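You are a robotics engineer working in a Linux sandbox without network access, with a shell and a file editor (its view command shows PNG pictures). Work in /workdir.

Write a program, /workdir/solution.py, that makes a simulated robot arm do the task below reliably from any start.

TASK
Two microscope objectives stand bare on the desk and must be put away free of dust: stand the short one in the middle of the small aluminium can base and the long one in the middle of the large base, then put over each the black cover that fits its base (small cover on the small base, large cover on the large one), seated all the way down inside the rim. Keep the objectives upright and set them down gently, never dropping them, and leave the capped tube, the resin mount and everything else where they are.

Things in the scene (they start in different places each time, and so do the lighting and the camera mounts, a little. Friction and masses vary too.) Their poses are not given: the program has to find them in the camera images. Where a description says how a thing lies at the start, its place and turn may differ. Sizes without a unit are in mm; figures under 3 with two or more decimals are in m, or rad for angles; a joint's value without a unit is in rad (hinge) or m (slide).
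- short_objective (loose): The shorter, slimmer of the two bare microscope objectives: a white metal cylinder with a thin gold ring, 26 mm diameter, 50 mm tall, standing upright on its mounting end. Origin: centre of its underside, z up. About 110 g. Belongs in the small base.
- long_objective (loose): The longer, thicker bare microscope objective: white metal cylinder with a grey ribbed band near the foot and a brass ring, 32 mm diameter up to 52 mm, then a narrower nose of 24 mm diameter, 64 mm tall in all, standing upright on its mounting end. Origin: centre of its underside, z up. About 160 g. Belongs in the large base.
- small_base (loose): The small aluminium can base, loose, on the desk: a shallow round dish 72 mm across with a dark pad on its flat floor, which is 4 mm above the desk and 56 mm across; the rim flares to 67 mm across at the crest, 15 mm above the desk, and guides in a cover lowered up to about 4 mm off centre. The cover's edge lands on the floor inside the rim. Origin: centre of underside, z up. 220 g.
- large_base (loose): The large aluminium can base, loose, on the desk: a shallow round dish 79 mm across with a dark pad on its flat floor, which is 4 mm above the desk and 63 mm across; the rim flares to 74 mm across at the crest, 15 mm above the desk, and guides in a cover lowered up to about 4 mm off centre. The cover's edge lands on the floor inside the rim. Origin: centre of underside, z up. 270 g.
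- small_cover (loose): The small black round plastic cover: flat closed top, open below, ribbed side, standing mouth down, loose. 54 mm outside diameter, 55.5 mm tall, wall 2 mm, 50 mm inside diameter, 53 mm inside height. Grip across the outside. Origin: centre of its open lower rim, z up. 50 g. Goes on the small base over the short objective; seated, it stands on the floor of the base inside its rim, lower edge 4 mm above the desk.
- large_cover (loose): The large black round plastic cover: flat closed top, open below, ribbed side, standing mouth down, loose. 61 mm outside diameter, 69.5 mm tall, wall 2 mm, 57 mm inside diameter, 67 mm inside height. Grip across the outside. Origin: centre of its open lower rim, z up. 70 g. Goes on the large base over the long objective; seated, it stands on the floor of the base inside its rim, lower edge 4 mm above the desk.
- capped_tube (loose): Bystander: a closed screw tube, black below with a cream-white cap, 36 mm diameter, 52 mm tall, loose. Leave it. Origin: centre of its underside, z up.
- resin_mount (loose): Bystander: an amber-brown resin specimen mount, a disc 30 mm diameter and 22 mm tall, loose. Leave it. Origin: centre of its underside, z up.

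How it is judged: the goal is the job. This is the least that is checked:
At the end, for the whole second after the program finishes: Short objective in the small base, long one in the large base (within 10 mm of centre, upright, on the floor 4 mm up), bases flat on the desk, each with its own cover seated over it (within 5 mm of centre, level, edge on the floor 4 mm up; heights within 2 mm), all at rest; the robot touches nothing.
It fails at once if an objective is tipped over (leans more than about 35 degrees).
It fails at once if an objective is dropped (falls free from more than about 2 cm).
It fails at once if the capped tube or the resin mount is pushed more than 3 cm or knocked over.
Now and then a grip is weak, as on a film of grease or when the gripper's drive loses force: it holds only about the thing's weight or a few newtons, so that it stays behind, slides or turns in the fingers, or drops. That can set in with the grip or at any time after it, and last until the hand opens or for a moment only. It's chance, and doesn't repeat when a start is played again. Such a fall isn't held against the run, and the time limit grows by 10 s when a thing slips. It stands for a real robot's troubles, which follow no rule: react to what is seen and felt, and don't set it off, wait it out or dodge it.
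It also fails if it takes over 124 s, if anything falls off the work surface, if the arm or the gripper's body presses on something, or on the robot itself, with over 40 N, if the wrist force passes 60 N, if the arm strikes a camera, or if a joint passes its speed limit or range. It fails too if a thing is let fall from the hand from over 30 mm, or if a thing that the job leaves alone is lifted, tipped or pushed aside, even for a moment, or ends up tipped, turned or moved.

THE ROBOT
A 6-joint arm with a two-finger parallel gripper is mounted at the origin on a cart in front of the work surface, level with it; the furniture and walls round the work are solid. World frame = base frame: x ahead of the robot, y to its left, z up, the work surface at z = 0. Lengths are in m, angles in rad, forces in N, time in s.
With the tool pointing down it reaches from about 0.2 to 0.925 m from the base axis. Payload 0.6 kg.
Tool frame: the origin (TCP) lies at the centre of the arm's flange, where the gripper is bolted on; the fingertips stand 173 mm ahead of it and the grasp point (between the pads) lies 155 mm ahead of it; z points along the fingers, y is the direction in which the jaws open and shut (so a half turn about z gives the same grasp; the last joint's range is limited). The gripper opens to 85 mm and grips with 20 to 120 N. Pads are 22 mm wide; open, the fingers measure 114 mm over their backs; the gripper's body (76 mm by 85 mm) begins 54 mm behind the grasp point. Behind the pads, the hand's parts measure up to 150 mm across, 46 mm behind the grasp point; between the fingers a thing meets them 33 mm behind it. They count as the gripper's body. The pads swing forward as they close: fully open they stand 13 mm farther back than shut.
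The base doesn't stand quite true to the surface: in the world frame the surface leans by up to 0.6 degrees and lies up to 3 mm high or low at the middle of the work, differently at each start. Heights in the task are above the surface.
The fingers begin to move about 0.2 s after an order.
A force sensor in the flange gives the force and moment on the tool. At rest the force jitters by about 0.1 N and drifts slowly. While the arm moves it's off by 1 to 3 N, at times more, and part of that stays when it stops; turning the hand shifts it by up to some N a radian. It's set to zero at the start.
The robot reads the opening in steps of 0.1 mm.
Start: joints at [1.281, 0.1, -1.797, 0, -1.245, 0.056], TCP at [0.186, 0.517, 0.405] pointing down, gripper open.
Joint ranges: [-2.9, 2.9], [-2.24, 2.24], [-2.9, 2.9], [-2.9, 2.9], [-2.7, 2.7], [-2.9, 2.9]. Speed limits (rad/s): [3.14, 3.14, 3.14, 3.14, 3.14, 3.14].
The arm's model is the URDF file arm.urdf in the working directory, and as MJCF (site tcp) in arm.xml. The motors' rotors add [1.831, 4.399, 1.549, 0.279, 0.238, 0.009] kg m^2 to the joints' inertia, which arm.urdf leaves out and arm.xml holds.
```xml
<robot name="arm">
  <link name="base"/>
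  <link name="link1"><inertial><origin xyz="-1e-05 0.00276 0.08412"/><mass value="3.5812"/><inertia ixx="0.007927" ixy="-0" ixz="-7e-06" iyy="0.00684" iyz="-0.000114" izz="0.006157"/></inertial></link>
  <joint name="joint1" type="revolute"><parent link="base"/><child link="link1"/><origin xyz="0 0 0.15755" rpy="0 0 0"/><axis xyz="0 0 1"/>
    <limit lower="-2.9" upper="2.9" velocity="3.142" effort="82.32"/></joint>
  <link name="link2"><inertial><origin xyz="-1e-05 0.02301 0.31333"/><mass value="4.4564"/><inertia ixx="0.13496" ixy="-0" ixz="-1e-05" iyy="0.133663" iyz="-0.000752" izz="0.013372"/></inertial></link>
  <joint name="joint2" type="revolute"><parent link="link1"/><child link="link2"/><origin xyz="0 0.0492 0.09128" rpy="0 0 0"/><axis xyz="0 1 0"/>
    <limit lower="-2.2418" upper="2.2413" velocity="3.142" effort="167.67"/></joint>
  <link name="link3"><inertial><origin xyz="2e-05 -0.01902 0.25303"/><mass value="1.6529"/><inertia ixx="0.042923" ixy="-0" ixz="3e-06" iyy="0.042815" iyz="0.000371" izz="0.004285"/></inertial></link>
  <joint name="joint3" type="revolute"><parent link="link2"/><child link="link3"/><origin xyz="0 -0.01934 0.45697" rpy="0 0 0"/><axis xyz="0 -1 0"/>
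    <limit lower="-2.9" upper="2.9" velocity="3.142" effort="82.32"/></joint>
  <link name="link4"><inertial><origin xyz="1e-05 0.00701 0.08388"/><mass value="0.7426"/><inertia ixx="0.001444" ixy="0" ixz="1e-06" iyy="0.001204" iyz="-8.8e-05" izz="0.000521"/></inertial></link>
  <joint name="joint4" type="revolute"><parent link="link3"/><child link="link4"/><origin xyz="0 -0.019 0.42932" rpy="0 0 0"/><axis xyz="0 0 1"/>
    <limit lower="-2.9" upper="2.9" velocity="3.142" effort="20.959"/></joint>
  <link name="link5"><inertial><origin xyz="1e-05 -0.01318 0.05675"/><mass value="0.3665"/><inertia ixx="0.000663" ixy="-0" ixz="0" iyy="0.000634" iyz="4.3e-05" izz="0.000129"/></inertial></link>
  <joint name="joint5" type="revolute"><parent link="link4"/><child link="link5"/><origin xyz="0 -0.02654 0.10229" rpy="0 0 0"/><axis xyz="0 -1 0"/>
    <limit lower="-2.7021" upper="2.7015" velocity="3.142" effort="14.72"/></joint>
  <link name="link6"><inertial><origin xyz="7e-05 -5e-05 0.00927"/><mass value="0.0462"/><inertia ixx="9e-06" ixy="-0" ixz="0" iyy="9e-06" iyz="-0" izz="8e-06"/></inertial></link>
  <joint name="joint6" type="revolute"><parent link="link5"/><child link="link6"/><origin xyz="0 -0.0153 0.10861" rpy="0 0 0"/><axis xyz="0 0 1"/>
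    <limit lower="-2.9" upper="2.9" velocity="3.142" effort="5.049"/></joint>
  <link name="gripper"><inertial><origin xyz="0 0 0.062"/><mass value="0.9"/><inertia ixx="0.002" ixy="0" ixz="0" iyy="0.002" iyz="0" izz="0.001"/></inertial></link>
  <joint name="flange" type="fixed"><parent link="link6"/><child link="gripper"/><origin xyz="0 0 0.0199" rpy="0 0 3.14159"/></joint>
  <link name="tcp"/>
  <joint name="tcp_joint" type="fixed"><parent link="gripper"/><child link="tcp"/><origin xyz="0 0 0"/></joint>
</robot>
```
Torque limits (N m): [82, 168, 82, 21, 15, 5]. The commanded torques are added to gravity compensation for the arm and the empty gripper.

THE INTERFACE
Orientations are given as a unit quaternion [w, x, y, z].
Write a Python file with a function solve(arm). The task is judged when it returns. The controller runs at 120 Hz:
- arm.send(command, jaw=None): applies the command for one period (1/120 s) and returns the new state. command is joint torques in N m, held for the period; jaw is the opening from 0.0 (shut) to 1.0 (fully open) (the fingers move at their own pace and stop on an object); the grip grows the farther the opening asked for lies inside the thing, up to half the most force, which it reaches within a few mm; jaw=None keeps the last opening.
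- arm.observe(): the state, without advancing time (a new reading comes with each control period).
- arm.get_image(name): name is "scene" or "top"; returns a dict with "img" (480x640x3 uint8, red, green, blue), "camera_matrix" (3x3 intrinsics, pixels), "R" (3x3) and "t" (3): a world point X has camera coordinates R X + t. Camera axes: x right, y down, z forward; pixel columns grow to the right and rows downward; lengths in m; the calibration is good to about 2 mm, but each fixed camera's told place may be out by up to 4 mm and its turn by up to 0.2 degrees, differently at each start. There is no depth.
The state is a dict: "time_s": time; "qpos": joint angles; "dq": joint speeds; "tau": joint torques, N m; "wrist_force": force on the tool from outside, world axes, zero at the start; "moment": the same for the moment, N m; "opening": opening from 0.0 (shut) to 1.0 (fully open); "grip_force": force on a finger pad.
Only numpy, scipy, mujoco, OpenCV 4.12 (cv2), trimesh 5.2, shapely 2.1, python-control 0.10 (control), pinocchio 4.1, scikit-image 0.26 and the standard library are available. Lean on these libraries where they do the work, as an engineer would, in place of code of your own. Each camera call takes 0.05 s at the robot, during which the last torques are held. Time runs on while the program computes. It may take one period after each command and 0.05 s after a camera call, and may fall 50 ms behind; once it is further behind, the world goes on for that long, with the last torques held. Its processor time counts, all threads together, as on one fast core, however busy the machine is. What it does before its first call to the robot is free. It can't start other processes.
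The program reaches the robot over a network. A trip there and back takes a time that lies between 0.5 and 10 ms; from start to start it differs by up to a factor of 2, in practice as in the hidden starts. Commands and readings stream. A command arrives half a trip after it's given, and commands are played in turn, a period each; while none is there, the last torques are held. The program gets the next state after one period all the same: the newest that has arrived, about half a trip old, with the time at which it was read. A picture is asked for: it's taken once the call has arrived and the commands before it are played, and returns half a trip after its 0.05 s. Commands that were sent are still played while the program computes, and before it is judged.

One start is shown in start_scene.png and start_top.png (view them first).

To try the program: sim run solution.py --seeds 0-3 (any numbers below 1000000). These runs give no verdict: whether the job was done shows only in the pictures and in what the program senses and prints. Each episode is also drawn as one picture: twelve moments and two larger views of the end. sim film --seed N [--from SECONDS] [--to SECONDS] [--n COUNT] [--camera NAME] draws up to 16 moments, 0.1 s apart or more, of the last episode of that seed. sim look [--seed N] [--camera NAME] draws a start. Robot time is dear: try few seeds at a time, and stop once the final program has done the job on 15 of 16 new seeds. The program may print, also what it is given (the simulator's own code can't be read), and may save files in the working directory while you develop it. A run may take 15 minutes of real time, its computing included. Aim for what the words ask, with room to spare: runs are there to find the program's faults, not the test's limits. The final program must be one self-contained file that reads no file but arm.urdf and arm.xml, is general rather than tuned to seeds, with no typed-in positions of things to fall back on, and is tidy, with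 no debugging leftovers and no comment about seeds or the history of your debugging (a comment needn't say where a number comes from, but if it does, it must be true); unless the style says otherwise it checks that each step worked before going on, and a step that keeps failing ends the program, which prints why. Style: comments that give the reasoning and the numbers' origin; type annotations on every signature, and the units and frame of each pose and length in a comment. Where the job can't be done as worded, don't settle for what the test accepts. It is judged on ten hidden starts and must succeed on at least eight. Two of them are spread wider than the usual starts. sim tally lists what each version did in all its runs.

View /workdir/start_scene.png

View /workdir/start_top.png

```bash
cd /workdir; ls -la; cat arm.xml; sim --help; nproc; python -V
```

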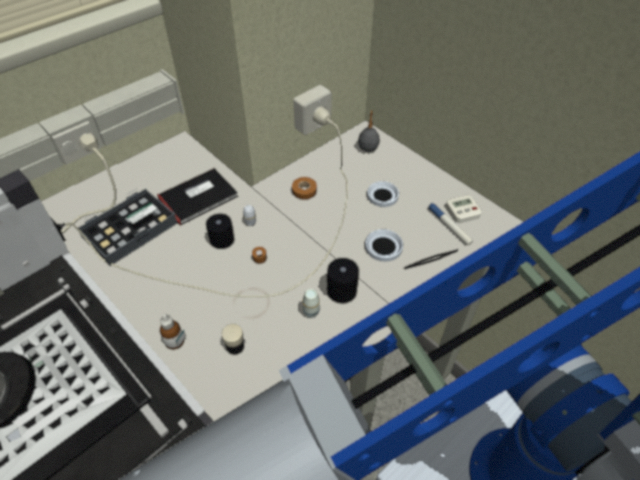

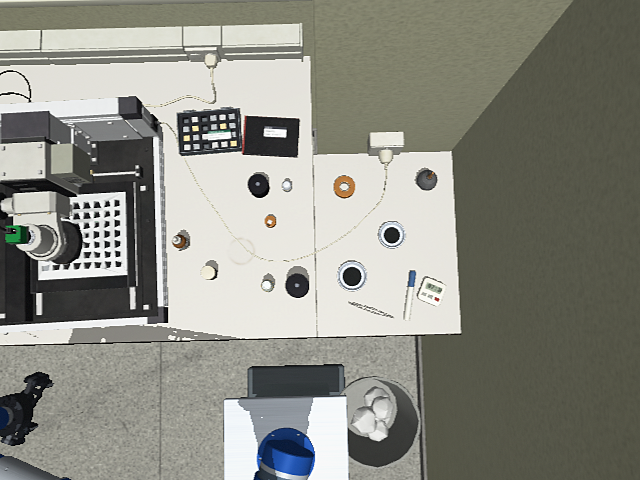

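```text
total 876
drwxr-xr-x  3 agent agent   4096 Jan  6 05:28 .
drwxr-xr-x 23 root  root    4096 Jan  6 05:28 ..
-rw-r--r--  1 agent agent   3021 Jan  1  1970 arm.urdf
-rw-r--r--  1 agent agent   2060 Jan  1  1970 arm.xml
drwxr-xr-x  2 agent agent   4096 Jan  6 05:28 pics
-rw-r--r--  1 agent agent 452768 Jan  1  1970 start_scene.png
-rw-r--r--  1 agent agent 421247 Jan  1  1970 start_top.png
<mujoco model="arm">
  <compiler angle="radian" eulerseq="XYZ"/>
  <worldbody>
    <body name="link1" pos="0 0 0.15755" euler="0 0 0">
      <joint name="joint1" axis="0 0 1" range="-2.9 2.9" armature="1.83"/>
      <inertial pos="-1e-05 0.00276 0.08412" mass="3.5812" fullinertia="0.007927 0.00684 0.006157 -0 -7e-06 -0.000114"/>
      <body name="link2" pos="0 0.0492 0.09128" euler="0 0 0">
        <joint name="joint2" axis="0 1 0" range="-2.2418 2.2413" armature="4.4"/>
        <inertial pos="-1e-05 0.02301 0.31333" mass="4.4564" fullinertia="0.13496 0.133663 0.013372 -0 -1e-05 -0.000752"/>
        <body name="link3" pos="0 -0.01934 0.45697" euler="0 0 0">
          <joint name="joint3" axis="0 -1 0" range="-2.9 2.9" armature="1.55"/>
          <inertial pos="2e-05 -0.01902 0.25303" mass="1.6529" fullinertia="0.042923 0.042815 0.004285 -0 3e-06 0.000371"/>
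          <body name="link4" pos="0 -0.019 0.42932" euler="0 0 0">
            <joint name="joint4" axis="0 0 1" range="-2.9 2.9" armature="0.279"/>
            <inertial pos="1e-05 0.00701 0.08388" mass="0.7426" fullinertia="0.001444 0.001204 0.000521 0 1e-06 -8.8e-05"/>
            <body name="link5" pos="0 -0.02654 0.10229" euler="0 0 0">
              <joint name="joint5" axis="0 -1 0" range="-2.7021 2.7015" armature="0.238"/>
              <inertial pos="1e-05 -0.01318 0.05675" mass="0.3665" fullinertia="0.000663 0.000634 0.000129 -0 0 4.3e-05"/>
              <body name="link6" pos="0 -0.0153 0.10861" euler="0 0 0">
                <joint name="joint6" axis="0 0 1" range="-2.9 2.9" armature="0.00859"/>
                <inertial pos="7e-05 -5e-05 0.00927" mass="0.0462" fullinertia="9e-06 9e-06 8e-06 -0 0 -0"/>
                <body name="gripper" pos="0 0 0.0199" euler="0 0 3.14159">
                  <inertial pos="0 0 0.062" mass="0.9" diaginertia="0.002 0.002 0.001"/>
                  <site name="tcp" pos="0 0 0"/>
                </body>
              </body>
            </body>
          </body>
        </body>
      </body>
    </body>
  </worldbody>
</mujoco>usage: sim [-h] {run,look,film,tally} ...

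positional arguments:
  {run,look,film,tally}

options:
  -h, --help            show this help message and exit
4
Python 3.13.15
```

```bash
cd /workdir; for c in run look film tally; do sim $c --help; done; for s in 1 2 3; do sim look --seed $s; done; ls pics
```

```text
usage: sim run [-h] [--seeds SEEDS] [--film] program

positional arguments:
  program

options:
  -h, --help     show this help message and exit
  --seeds SEEDS
  --film
usage: sim look [-h] [--seed SEED] [--camera CAMERA]

options:
  -h, --help       show this help message and exit
  --seed SEED
  --camera CAMERA
usage: sim film [-h] [--seed SEED] [--from START] [--to STOP] [--n N]
                [--camera CAMERA]

options:
  -h, --help       show this help message and exit
  --seed SEED
  --from START
  --to STOP
  --n N
  --camera CAMERA
usage: sim tally [-h] [program]

positional arguments:
  program

options:
  -h, --help  show this help message and exit
picture: /workdir/pics/look_1.png
picture: /workdir/pics/look_2.png
picture: /workdir/pics/look_3.png
look_1.png
look_2.png
look_3.png
```

View /workdir/pics/look_1.png

View /workdir/pics/look_2.png

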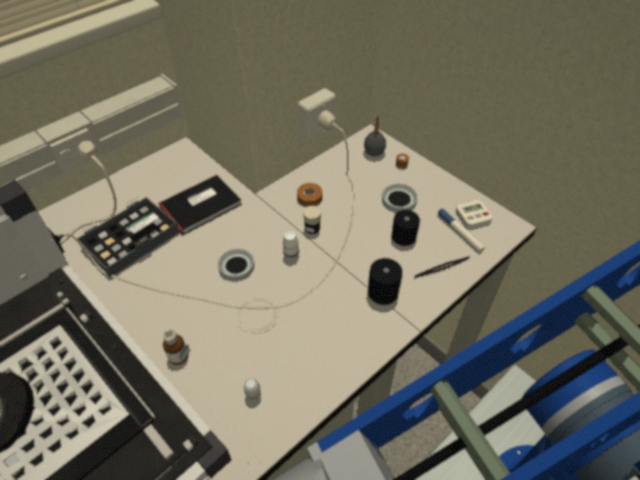

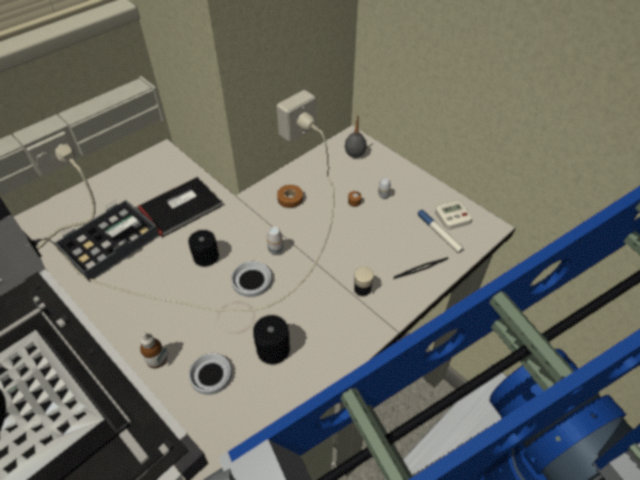

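```bash
cd /workdir; mkdir -p dev data; cat > dev/cap.py <<'E'
import numpy as np, pickle, time, os
def solve(arm):
    s=arm.observe(); print(s)
    out={'s':s}
    for n in ('top','scene'):
        out[n]=[arm.get_image(n) for _ in range(3)]
        d=out[n][0]; print(n,d['camera_matrix'],d['R'],-d['R'].T@d['t'],d.keys())
    print(arm.observe())
    k=len(os.listdir('/workdir/data'))
    pickle.dump(out,open(f'/workdir/data/cap{k}_{os.getpid()}.pkl','wb'))
E
time sim run dev/cap.py --seeds 0-1; ls data pics
```

```text
seed 0: ran (1.63 s)
  peaks (forces smoothed over 0.04 s; joint_speed as a share of its limit): {'wrist_N': 0.06, 'joint_speed': 0.0}
  printed:
    {'time_s': 0.0, 'qpos': array([ 1.28139979e+00,  1.00320229e-01, -1.79841604e+00,  6.06986435e-05,
           -1.24473749e+00,  5.63969515e-02]), 'dq': array([ 0.00191491, -0.00110723, -0.0038691 , -0.00160265, -0.00318437,
           -0.00013146]), 'tau': array([-1.26508547e-02, -1.70770772e+01,  1.39431619e+01, -4.53277123e-01,
            2.69223784e-03,  1.88586846e-03]), 'wrist_force': array([0., 0., 0.]), 'moment': array([-4.15078871e-05, -5.84029232e-04,  3.53285356e-04]), 'grip_force': 0.0, 'opening': 1.0000819672131147}
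    top [[594.4464312    0.         321.90346915]
     [  0.         594.4464312  240.53909664]
     [  0.           0.           1.        ]] [[ 0.00409166 -0.99998423 -0.00384556]
     [-0.99557192 -0.00371239 -0.09392962]
     [ 0.09391386  0.00421286 -0.99557141]] [ 0.40112149 -0.08223727  1.55706764] dict_keys(['img', 'camera_matrix', 'R', 't'])
    scene [[526.62632817   0.         323.23668857]
     [  0.         526.62632817 245.95035363]
     [  0.           0.           1.        ]] [[-0.71868134 -0.69501714 -0.02117318]
     [-0.52564255  0.56296936 -0.63778163]
     [ 0.45518902 -0.44723223 -0.76992616]] [0.0410347  0.35826996 0.83506166] dict_keys(['img', 'camera_matrix', 'R', 't'])
    {'time_s': 0.3333, 'qpos': array([ 1.28140304e+00,  1.00322083e-01, -1.79842084e+00,  6.04877188e-05,
           -1.24473571e+00,  5.64016870e-02]), 'dq': array([-0.0008695 ,  0.00281558, -0.00026076,  0.00203205,  0.00215496,
           -0.00131539]), 'tau': array([-1.46267981e-02, -1.70558563e+01,  1.38671601e+01, -4.53666295e-01,
           -1.25324515e-02, -3.38437419e-03]), 'wrist_force': array([-0.03122283,  0.08892852, -0.20391229]), 'moment': array([-0.00504648, -0.00658195,  0.00080898]), 'grip_force': 0.0, 'opening': 1.0000819672131147}
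seed 1: ran (1.62 s)
  peaks (forces smoothed over 0.04 s; joint_speed as a share of its limit): {'wrist_N': 0.07, 'joint_speed': 0.0}
  printed:
    {'time_s': 0.0, 'qpos': array([ 1.28140766e+00,  1.00316319e-01, -1.79842278e+00,  6.25485352e-05,
           -1.24474337e+00,  5.64007846e-02]), 'dq': array([-0.00071866,  0.00074941, -0.00330626, -0.00017608,  0.00414125,
            0.00319972]), 'tau': array([-1.39668556e-01, -1.68911592e+01,  1.39988564e+01, -4.64992062e-01,
            2.36946877e-02,  4.41366086e-03]), 'wrist_force': array([0., 0., 0.]), 'moment': array([0.00676923, 0.00451256, 0.00255072]), 'grip_force': 0.0, 'opening': 1.0000819672131147}
    top [[594.4464312    0.         321.90346915]
     [  0.         594.4464312  240.53909664]
     [  0.           0.           1.        ]] [[-0.01930007 -0.99979684  0.00581308]
     [-0.99773417  0.01888479 -0.06457472]
     [ 0.06445182 -0.0070462  -0.99789594]] [ 0.41595169 -0.08416653  1.55230128] dict_keys(['img', 'camera_matrix', 'R', 't'])
    scene [[526.62632817   0.         323.23668857]
     [  0.         526.62632817 245.95035363]
     [  0.           0.           1.        ]] [[-0.67809969 -0.73496624  0.00233085]
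     [-0.56623757  0.52039897 -0.63918693]
     [ 0.46856785 -0.43475228 -0.76904787]] [0.06312033 0.38116917 0.83791143] dict_keys(['img', 'camera_matrix', 'R', 't'])
    {'time_s': 0.325, 'qpos': array([ 1.28140573e+00,  1.00317811e-01, -1.79842660e+00,  6.41419951e-05,
           -1.24474426e+00,  5.64007820e-02]), 'dq': array([ 0.00230253, -0.00093578, -0.00132252, -0.00099616,  0.00025331,
            0.00068107]), 'tau': array([-1.39493747e-01, -1.68652055e+01,  1.39227033e+01, -4.72190676e-01,
            4.70395838e-03, -3.77215313e-03]), 'wrist_force': array([-0.02763346,  0.11486764, -0.06044733]), 'moment': array([-0.00036105, -0.00273588, -0.00176628]), 'grip_force': 0.0, 'opening': 1.0000819672131147}
2 run
data:
cap0_996.pkl
cap1_995.pkl

pics:
look_1.png
look_2.png
look_3.png

real	0m4.608s
user	0m0.017s
sys	0m0.012s
```

```bash
cd /workdir; rm data/*; cat > dev/cap.py <<'E'
import numpy as np, pickle, time, os
def solve(arm):
    s=arm.observe()
    out={'s':s}
    for n in ('top','scene'):
        out[n]=[arm.get_image(n) for _ in range(3)]
        d=out[n][0]; print(n,np.round(-d['R'].T@d['t'],3))
    k=len(os.listdir('/workdir/data'))
    pickle.dump(out,open(f'/workdir/data/cap{k:02d}.pkl','wb'))
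E
for s in $(seq 0 15); do sim run dev/cap.py --seeds $s | grep -E 'top|scene' | tr '\n' ' '; echo; done
cat > dev/mont.py <<'E'
import numpy as np,pickle,cv2,glob
def rect(d,z=0,s=1000,x0=.2,x1=.85,y0=-.5,y1=.3):
    X,Y=np.meshgrid(np.arange(x1,x0,-1/s),np.arange(y1,y0,-1/s),indexing='ij')
    P=np.stack([X,Y,0*X+z],-1)@d['R'].T+d['t']; u=P@d['camera_matrix'].T
    return cv2.remap(d['img'],(u[...,0]/u[...,2]).astype('f'),(u[...,1]/u[...,2]).astype('f'),cv2.INTER_CUBIC)
if __name__=='__main__':
  ims=[rect(pickle.load(open(f,'rb'))['top'][0],s=600) for f in sorted(glob.glob('data/cap*.pkl'))]
  cv2.imwrite('pics/m.png',np.vstack([np.hstack(ims[i*4:i*4+4]) for i in range(4)])[...,::-1])
E
python dev/mont.py
```

View /workdir/pics/m.png

```text
    top [ 0.401 -0.082  1.557]     scene [0.041 0.358 0.835] 
    top [ 0.416 -0.084  1.552]     scene [0.063 0.381 0.838] 
    top [ 0.385 -0.103  1.577]     scene [0.035 0.355 0.842] 
    top [ 0.388 -0.097  1.57 ]     scene [0.037 0.37  0.839] 
    top [ 0.414 -0.084  1.553]     scene [0.058 0.385 0.859] 
    top [ 0.379 -0.1    1.577]     scene [0.047 0.382 0.835] 
    top [ 0.399 -0.108  1.581]     scene [0.064 0.388 0.862] 
    top [ 0.398 -0.088  1.548]     scene [0.024 0.361 0.831] 
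    top [ 0.383 -0.077  1.568]     scene [0.028 0.382 0.852] 
    top [ 0.386 -0.086  1.575]     scene [0.044 0.397 0.832] 
    top [ 0.402 -0.095  1.584]     scene [0.033 0.379 0.836] 
    top [ 0.375 -0.082  1.545]     scene [0.025 0.389 0.846] 
    top [ 0.374 -0.086  1.581]     scene [0.052 0.38  0.843] 
    top [ 0.412 -0.105  1.557]     scene [0.051 0.377 0.837] 
    top [ 0.372 -0.086  1.548]     scene [0.043 0.38  0.826] 
    top [ 0.378 -0.113  1.544]     scene [0.021 0.369 0.829]
```

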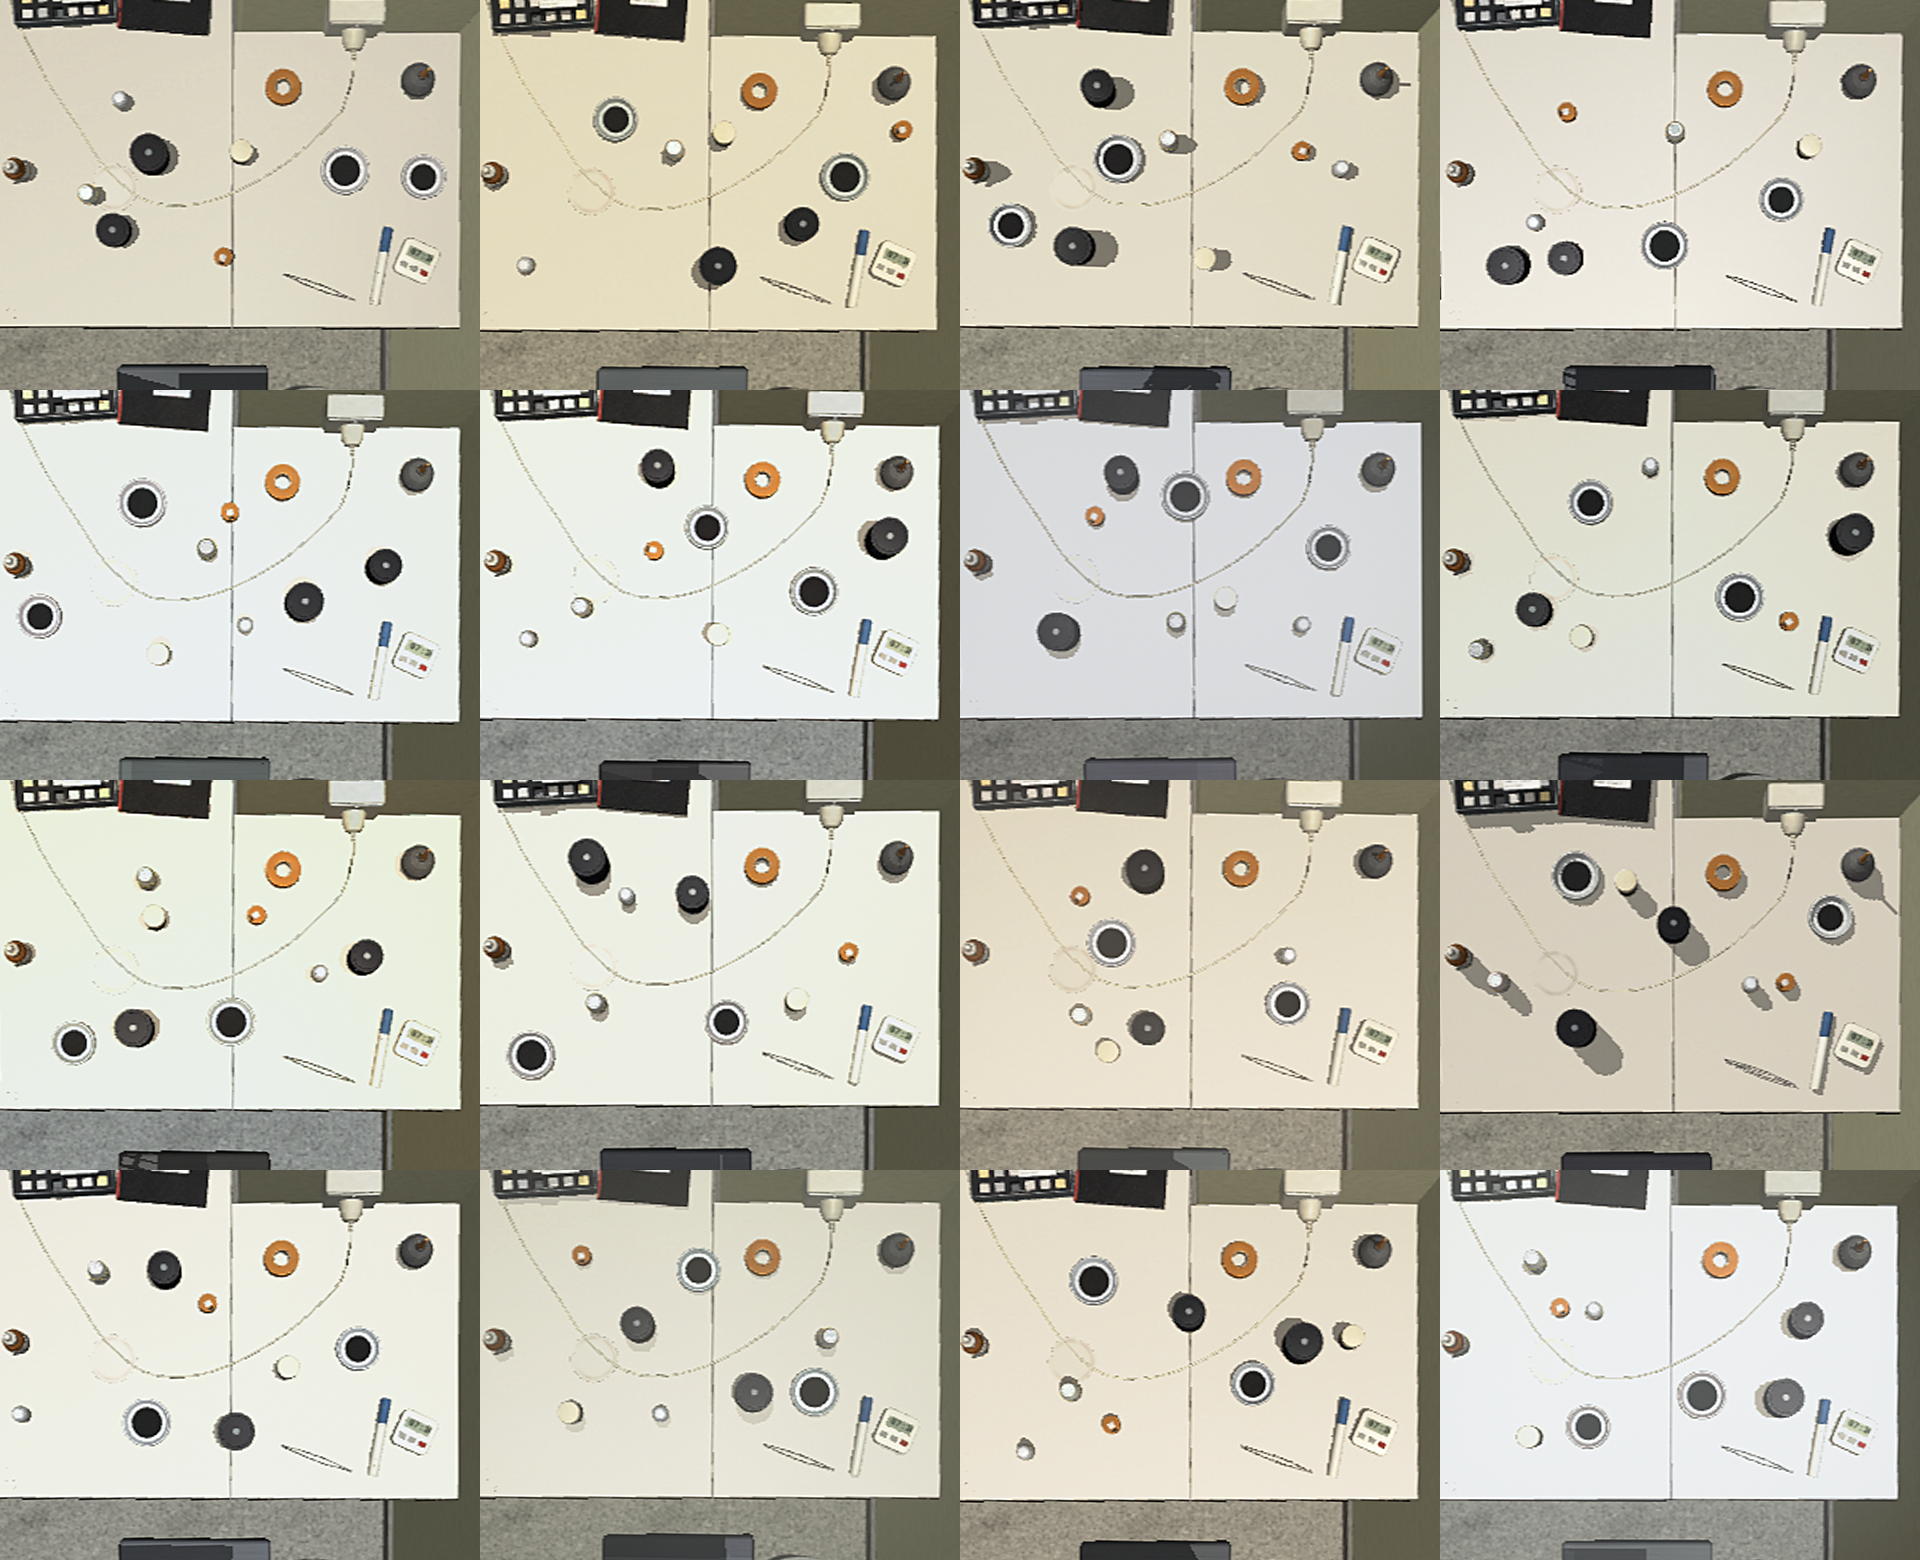

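```bash
cd /workdir; cat > dev/z.py <<'E'
import numpy as np,pickle,cv2,glob,sys
for k in (4,11):
  d=pickle.load(open(f'data/cap{k:02d}.pkl','rb'))
  a=cv2.resize(d['top'][0]['img'][140:345,150:470],None,fx=5,fy=5,interpolation=cv2.INTER_NEAREST)
  b=cv2.resize(d['scene'][0]['img'][130:450,130:530],None,fx=4,fy=4,interpolation=cv2.INTER_CUBIC)
  cv2.imwrite(f'pics/z{k}.png',np.vstack([a,b])[...,::-1])
  for n in('top','scene'): print(np.std(d[n][0]['img'].astype(float)-d[n][1]['img']), np.abs(d[n][0]['R']-d[n][1]['R']).max())
E
python dev/z.py
```

View /workdir/pics/z4.png

View /workdir/pics/z11.png

```text
0.9948096451367666 0.0
2.0080788532417175 0.0
1.0253539313589777 0.0
2.14073650659342 0.0
```

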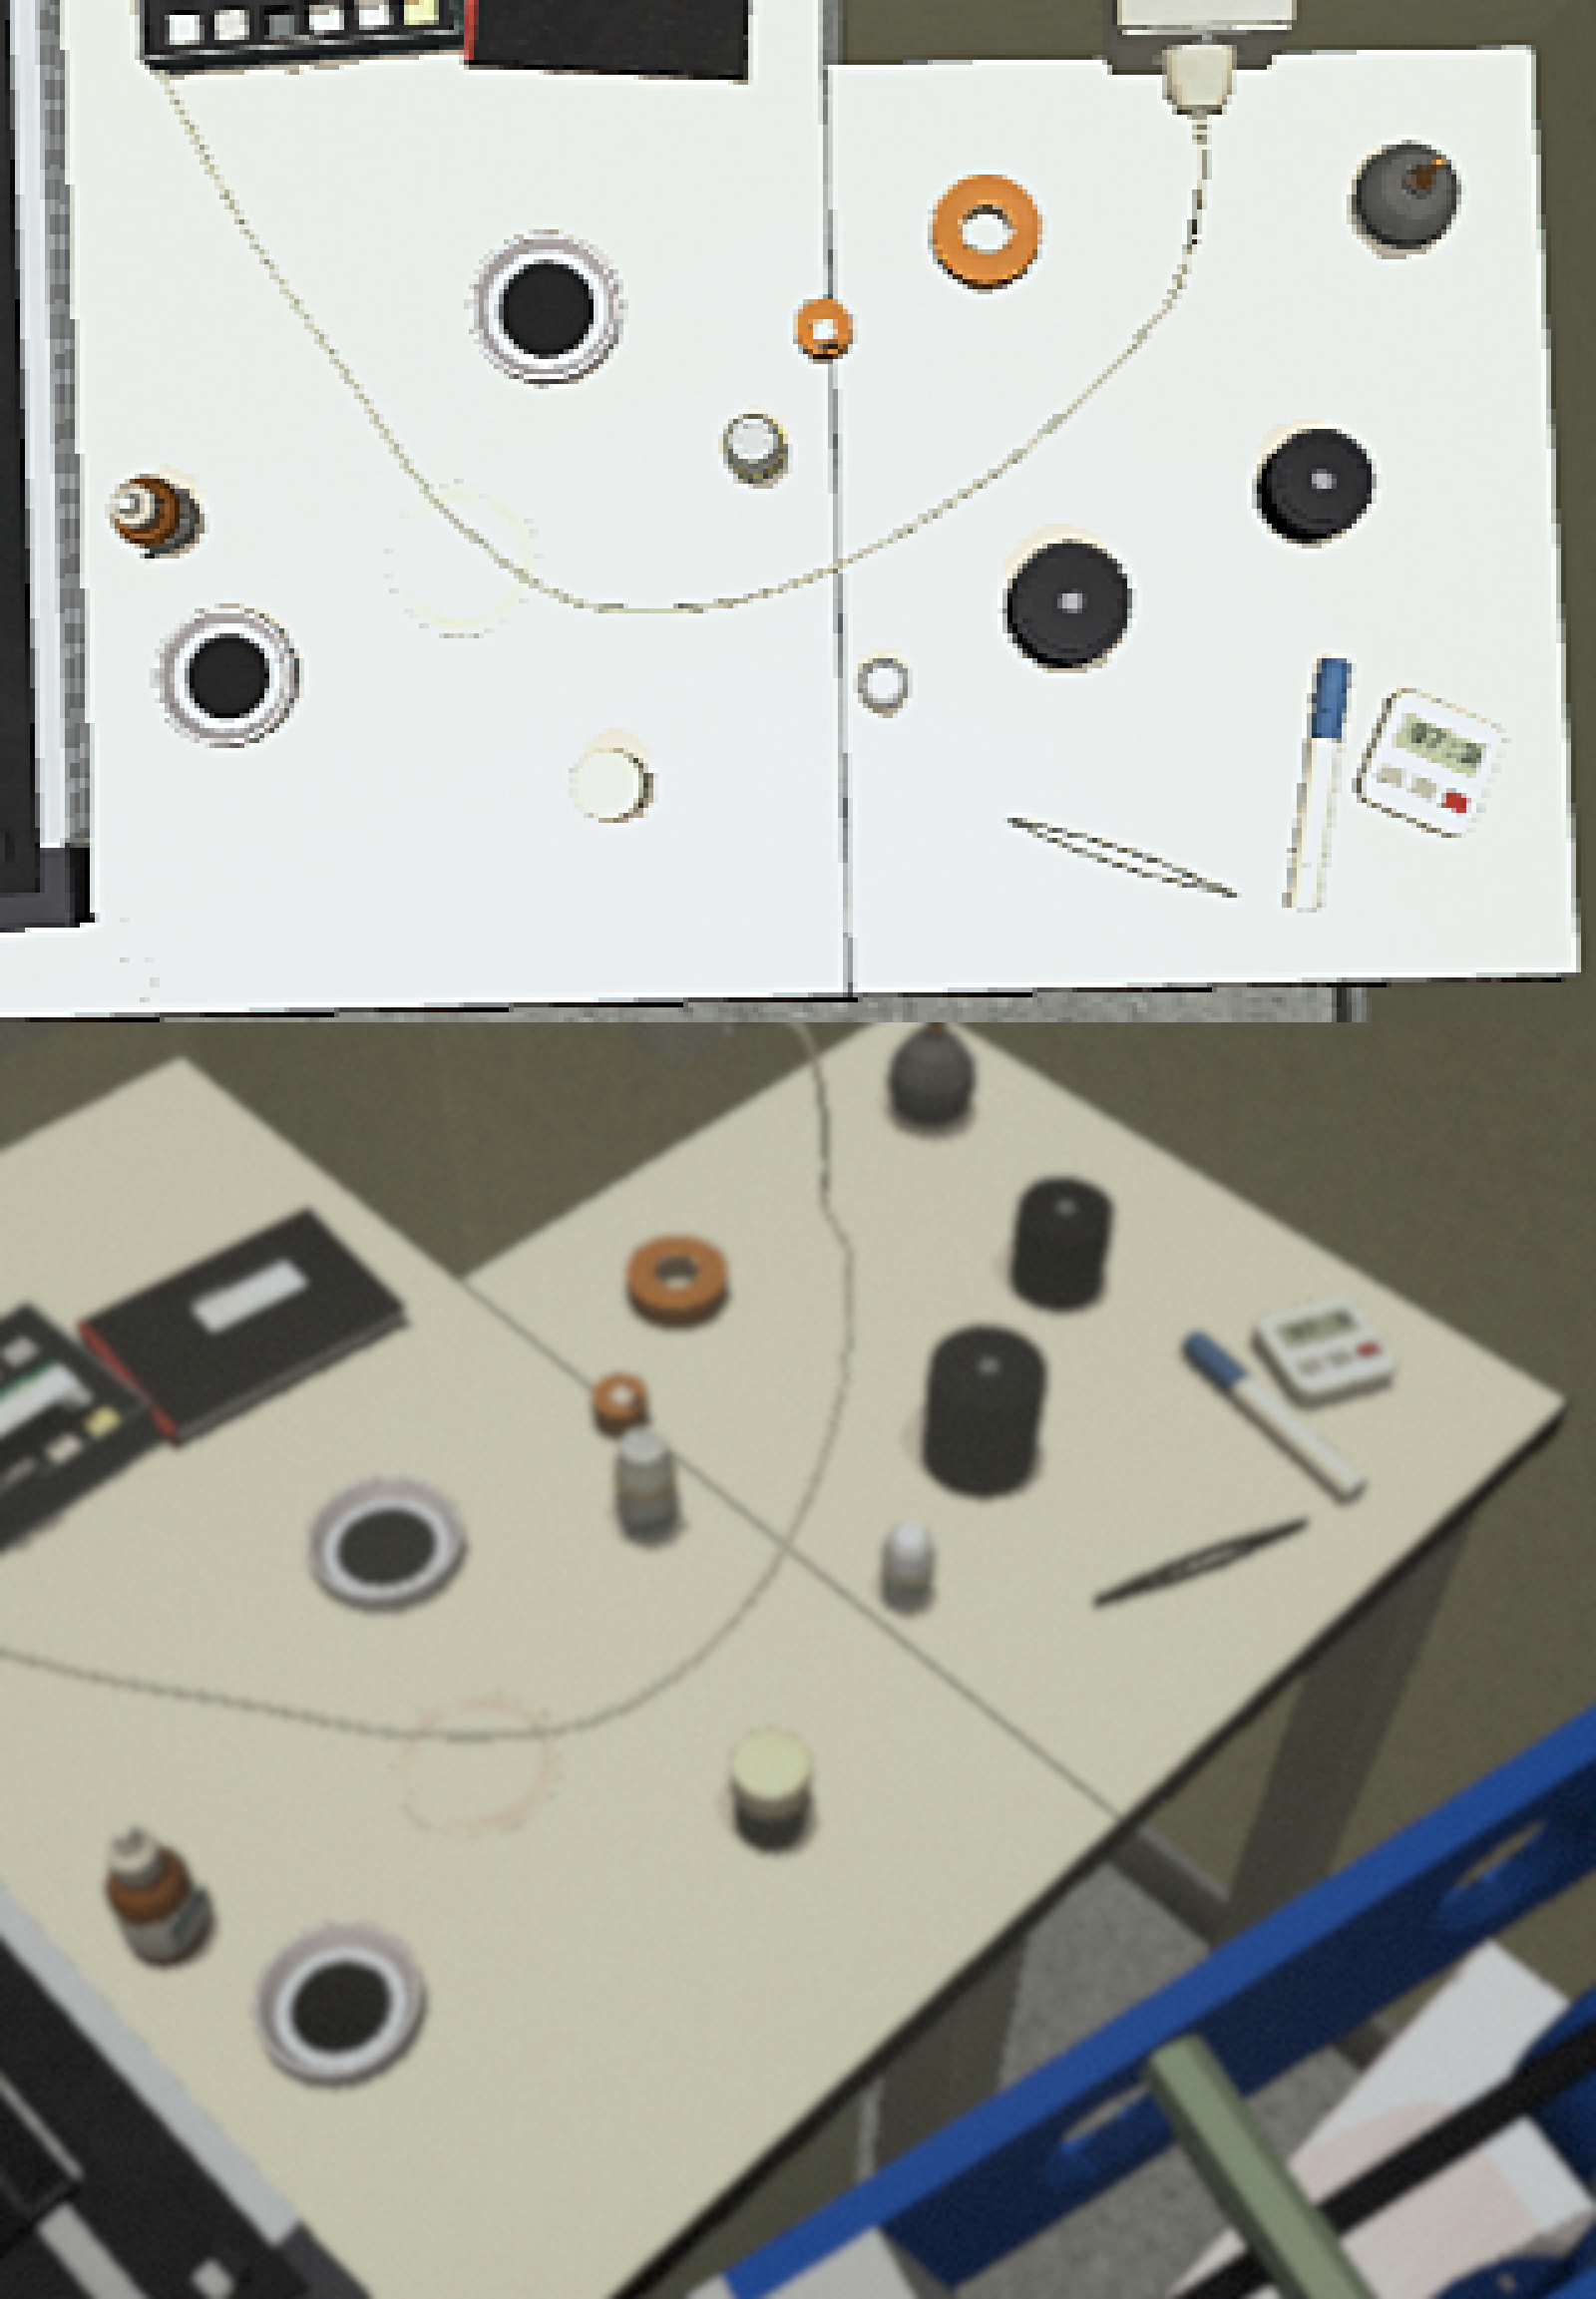

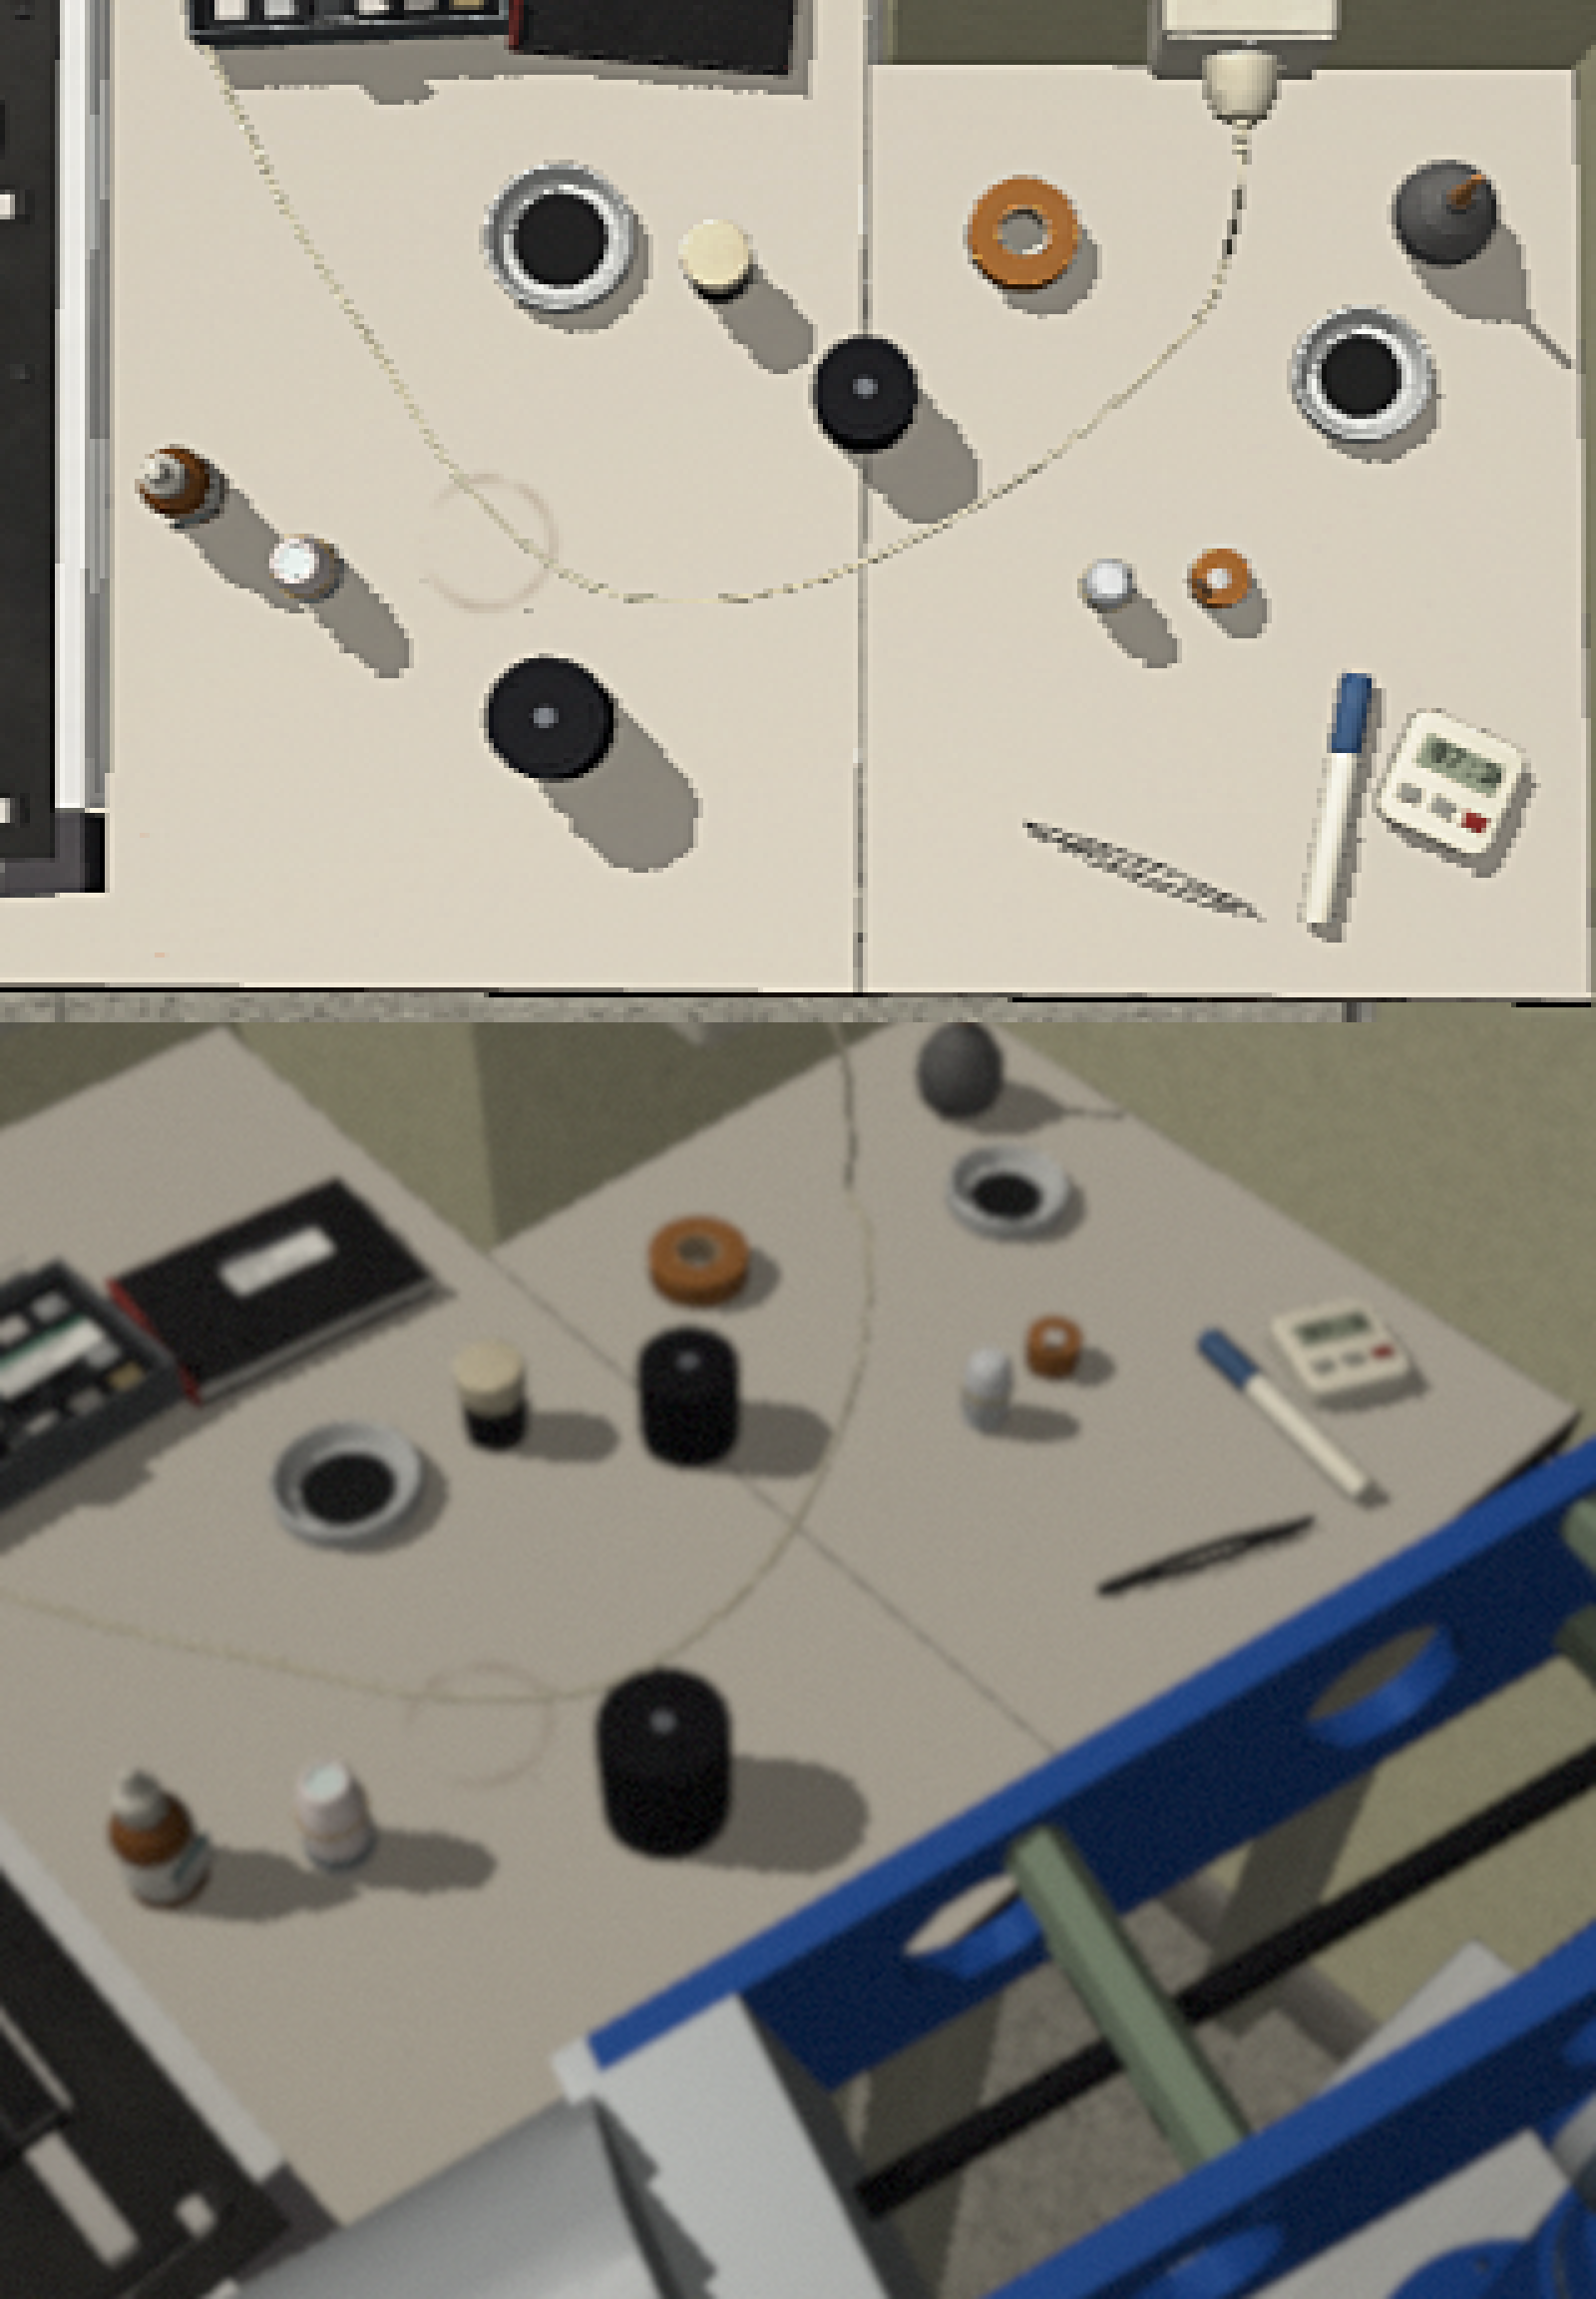

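```bash
cd /workdir; cat > dev/z2.py <<'E'
import numpy as np,pickle,cv2
# rough places read off the montage (pixels): short, long, tube
M={0:[(121,100),(87,193),(241,151)],1:[(525,265),(674,149),(724,132)],2:[(1341,169),(1167,139),(1204,258)],3:[(1535,222),(1675,131),(1809,146)],
4:[(245,625),(206,548),(158,653)],5:[(528,638),(581,606),(716,633)],6:[(1302,624),(1176,621),(1225,598)],7:[(1650,466),(1479,649),(1581,636)],
8:[(319,972),(145,876),(153,916)],9:[(627,896),(595,1002),(796,1000)],10:[(1286,955),(1079,1014),(1107,1050)],11:[(1750,984),(1497,980),(1625,880)],
12:[(20,1414),(96,1269),(287,1367)],13:[(660,1413),(829,1336),(569,1412)],14:[(1024,1449),(1070,1389),(1352,1335)],15:[(1594,1310),(1532,1259),(1528,1436)]}
def pr(d,X): u=d['camera_matrix']@(d['R']@X+d['t']); return u[:2]/u[2]
def pos(k,i):
    d=pickle.load(open(f'data/cap{k:02d}.pkl','rb'))['top'][0]
    u,v=M[k][i]; P=np.array([.85-(v%390)/600,.3-(u%480)/600,0]); C=-d['R'].T@d['t']; h=[.05,.064,.052][i]
    P=P+(C-P)*h/C[2]; return P
if __name__=='__main__':
  rows=[]
  for k in range(16):
    d=pickle.load(open(f'data/cap{k:02d}.pkl','rb')); r=[]
    for i in range(3):
        P=pos(k,i); P[2]/=2
        for n,w in(('top',25),('scene',50)):
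            c=pr(d[n][0],P); p=cv2.getRectSubPix(d[n][0]['img'],(w,w),(float(round(c[0])),float(round(c[1]))))
            r.append(cv2.resize(p,(160,160),interpolation=cv2.INTER_CUBIC))
    rows.append(np.hstack(r))
  cv2.imwrite('pics/m.png',np.hstack([np.vstack(rows[:8]),np.vstack(rows[8:])])[...,::-1])
E
python dev/z2.py
```

View /workdir/pics/m.png

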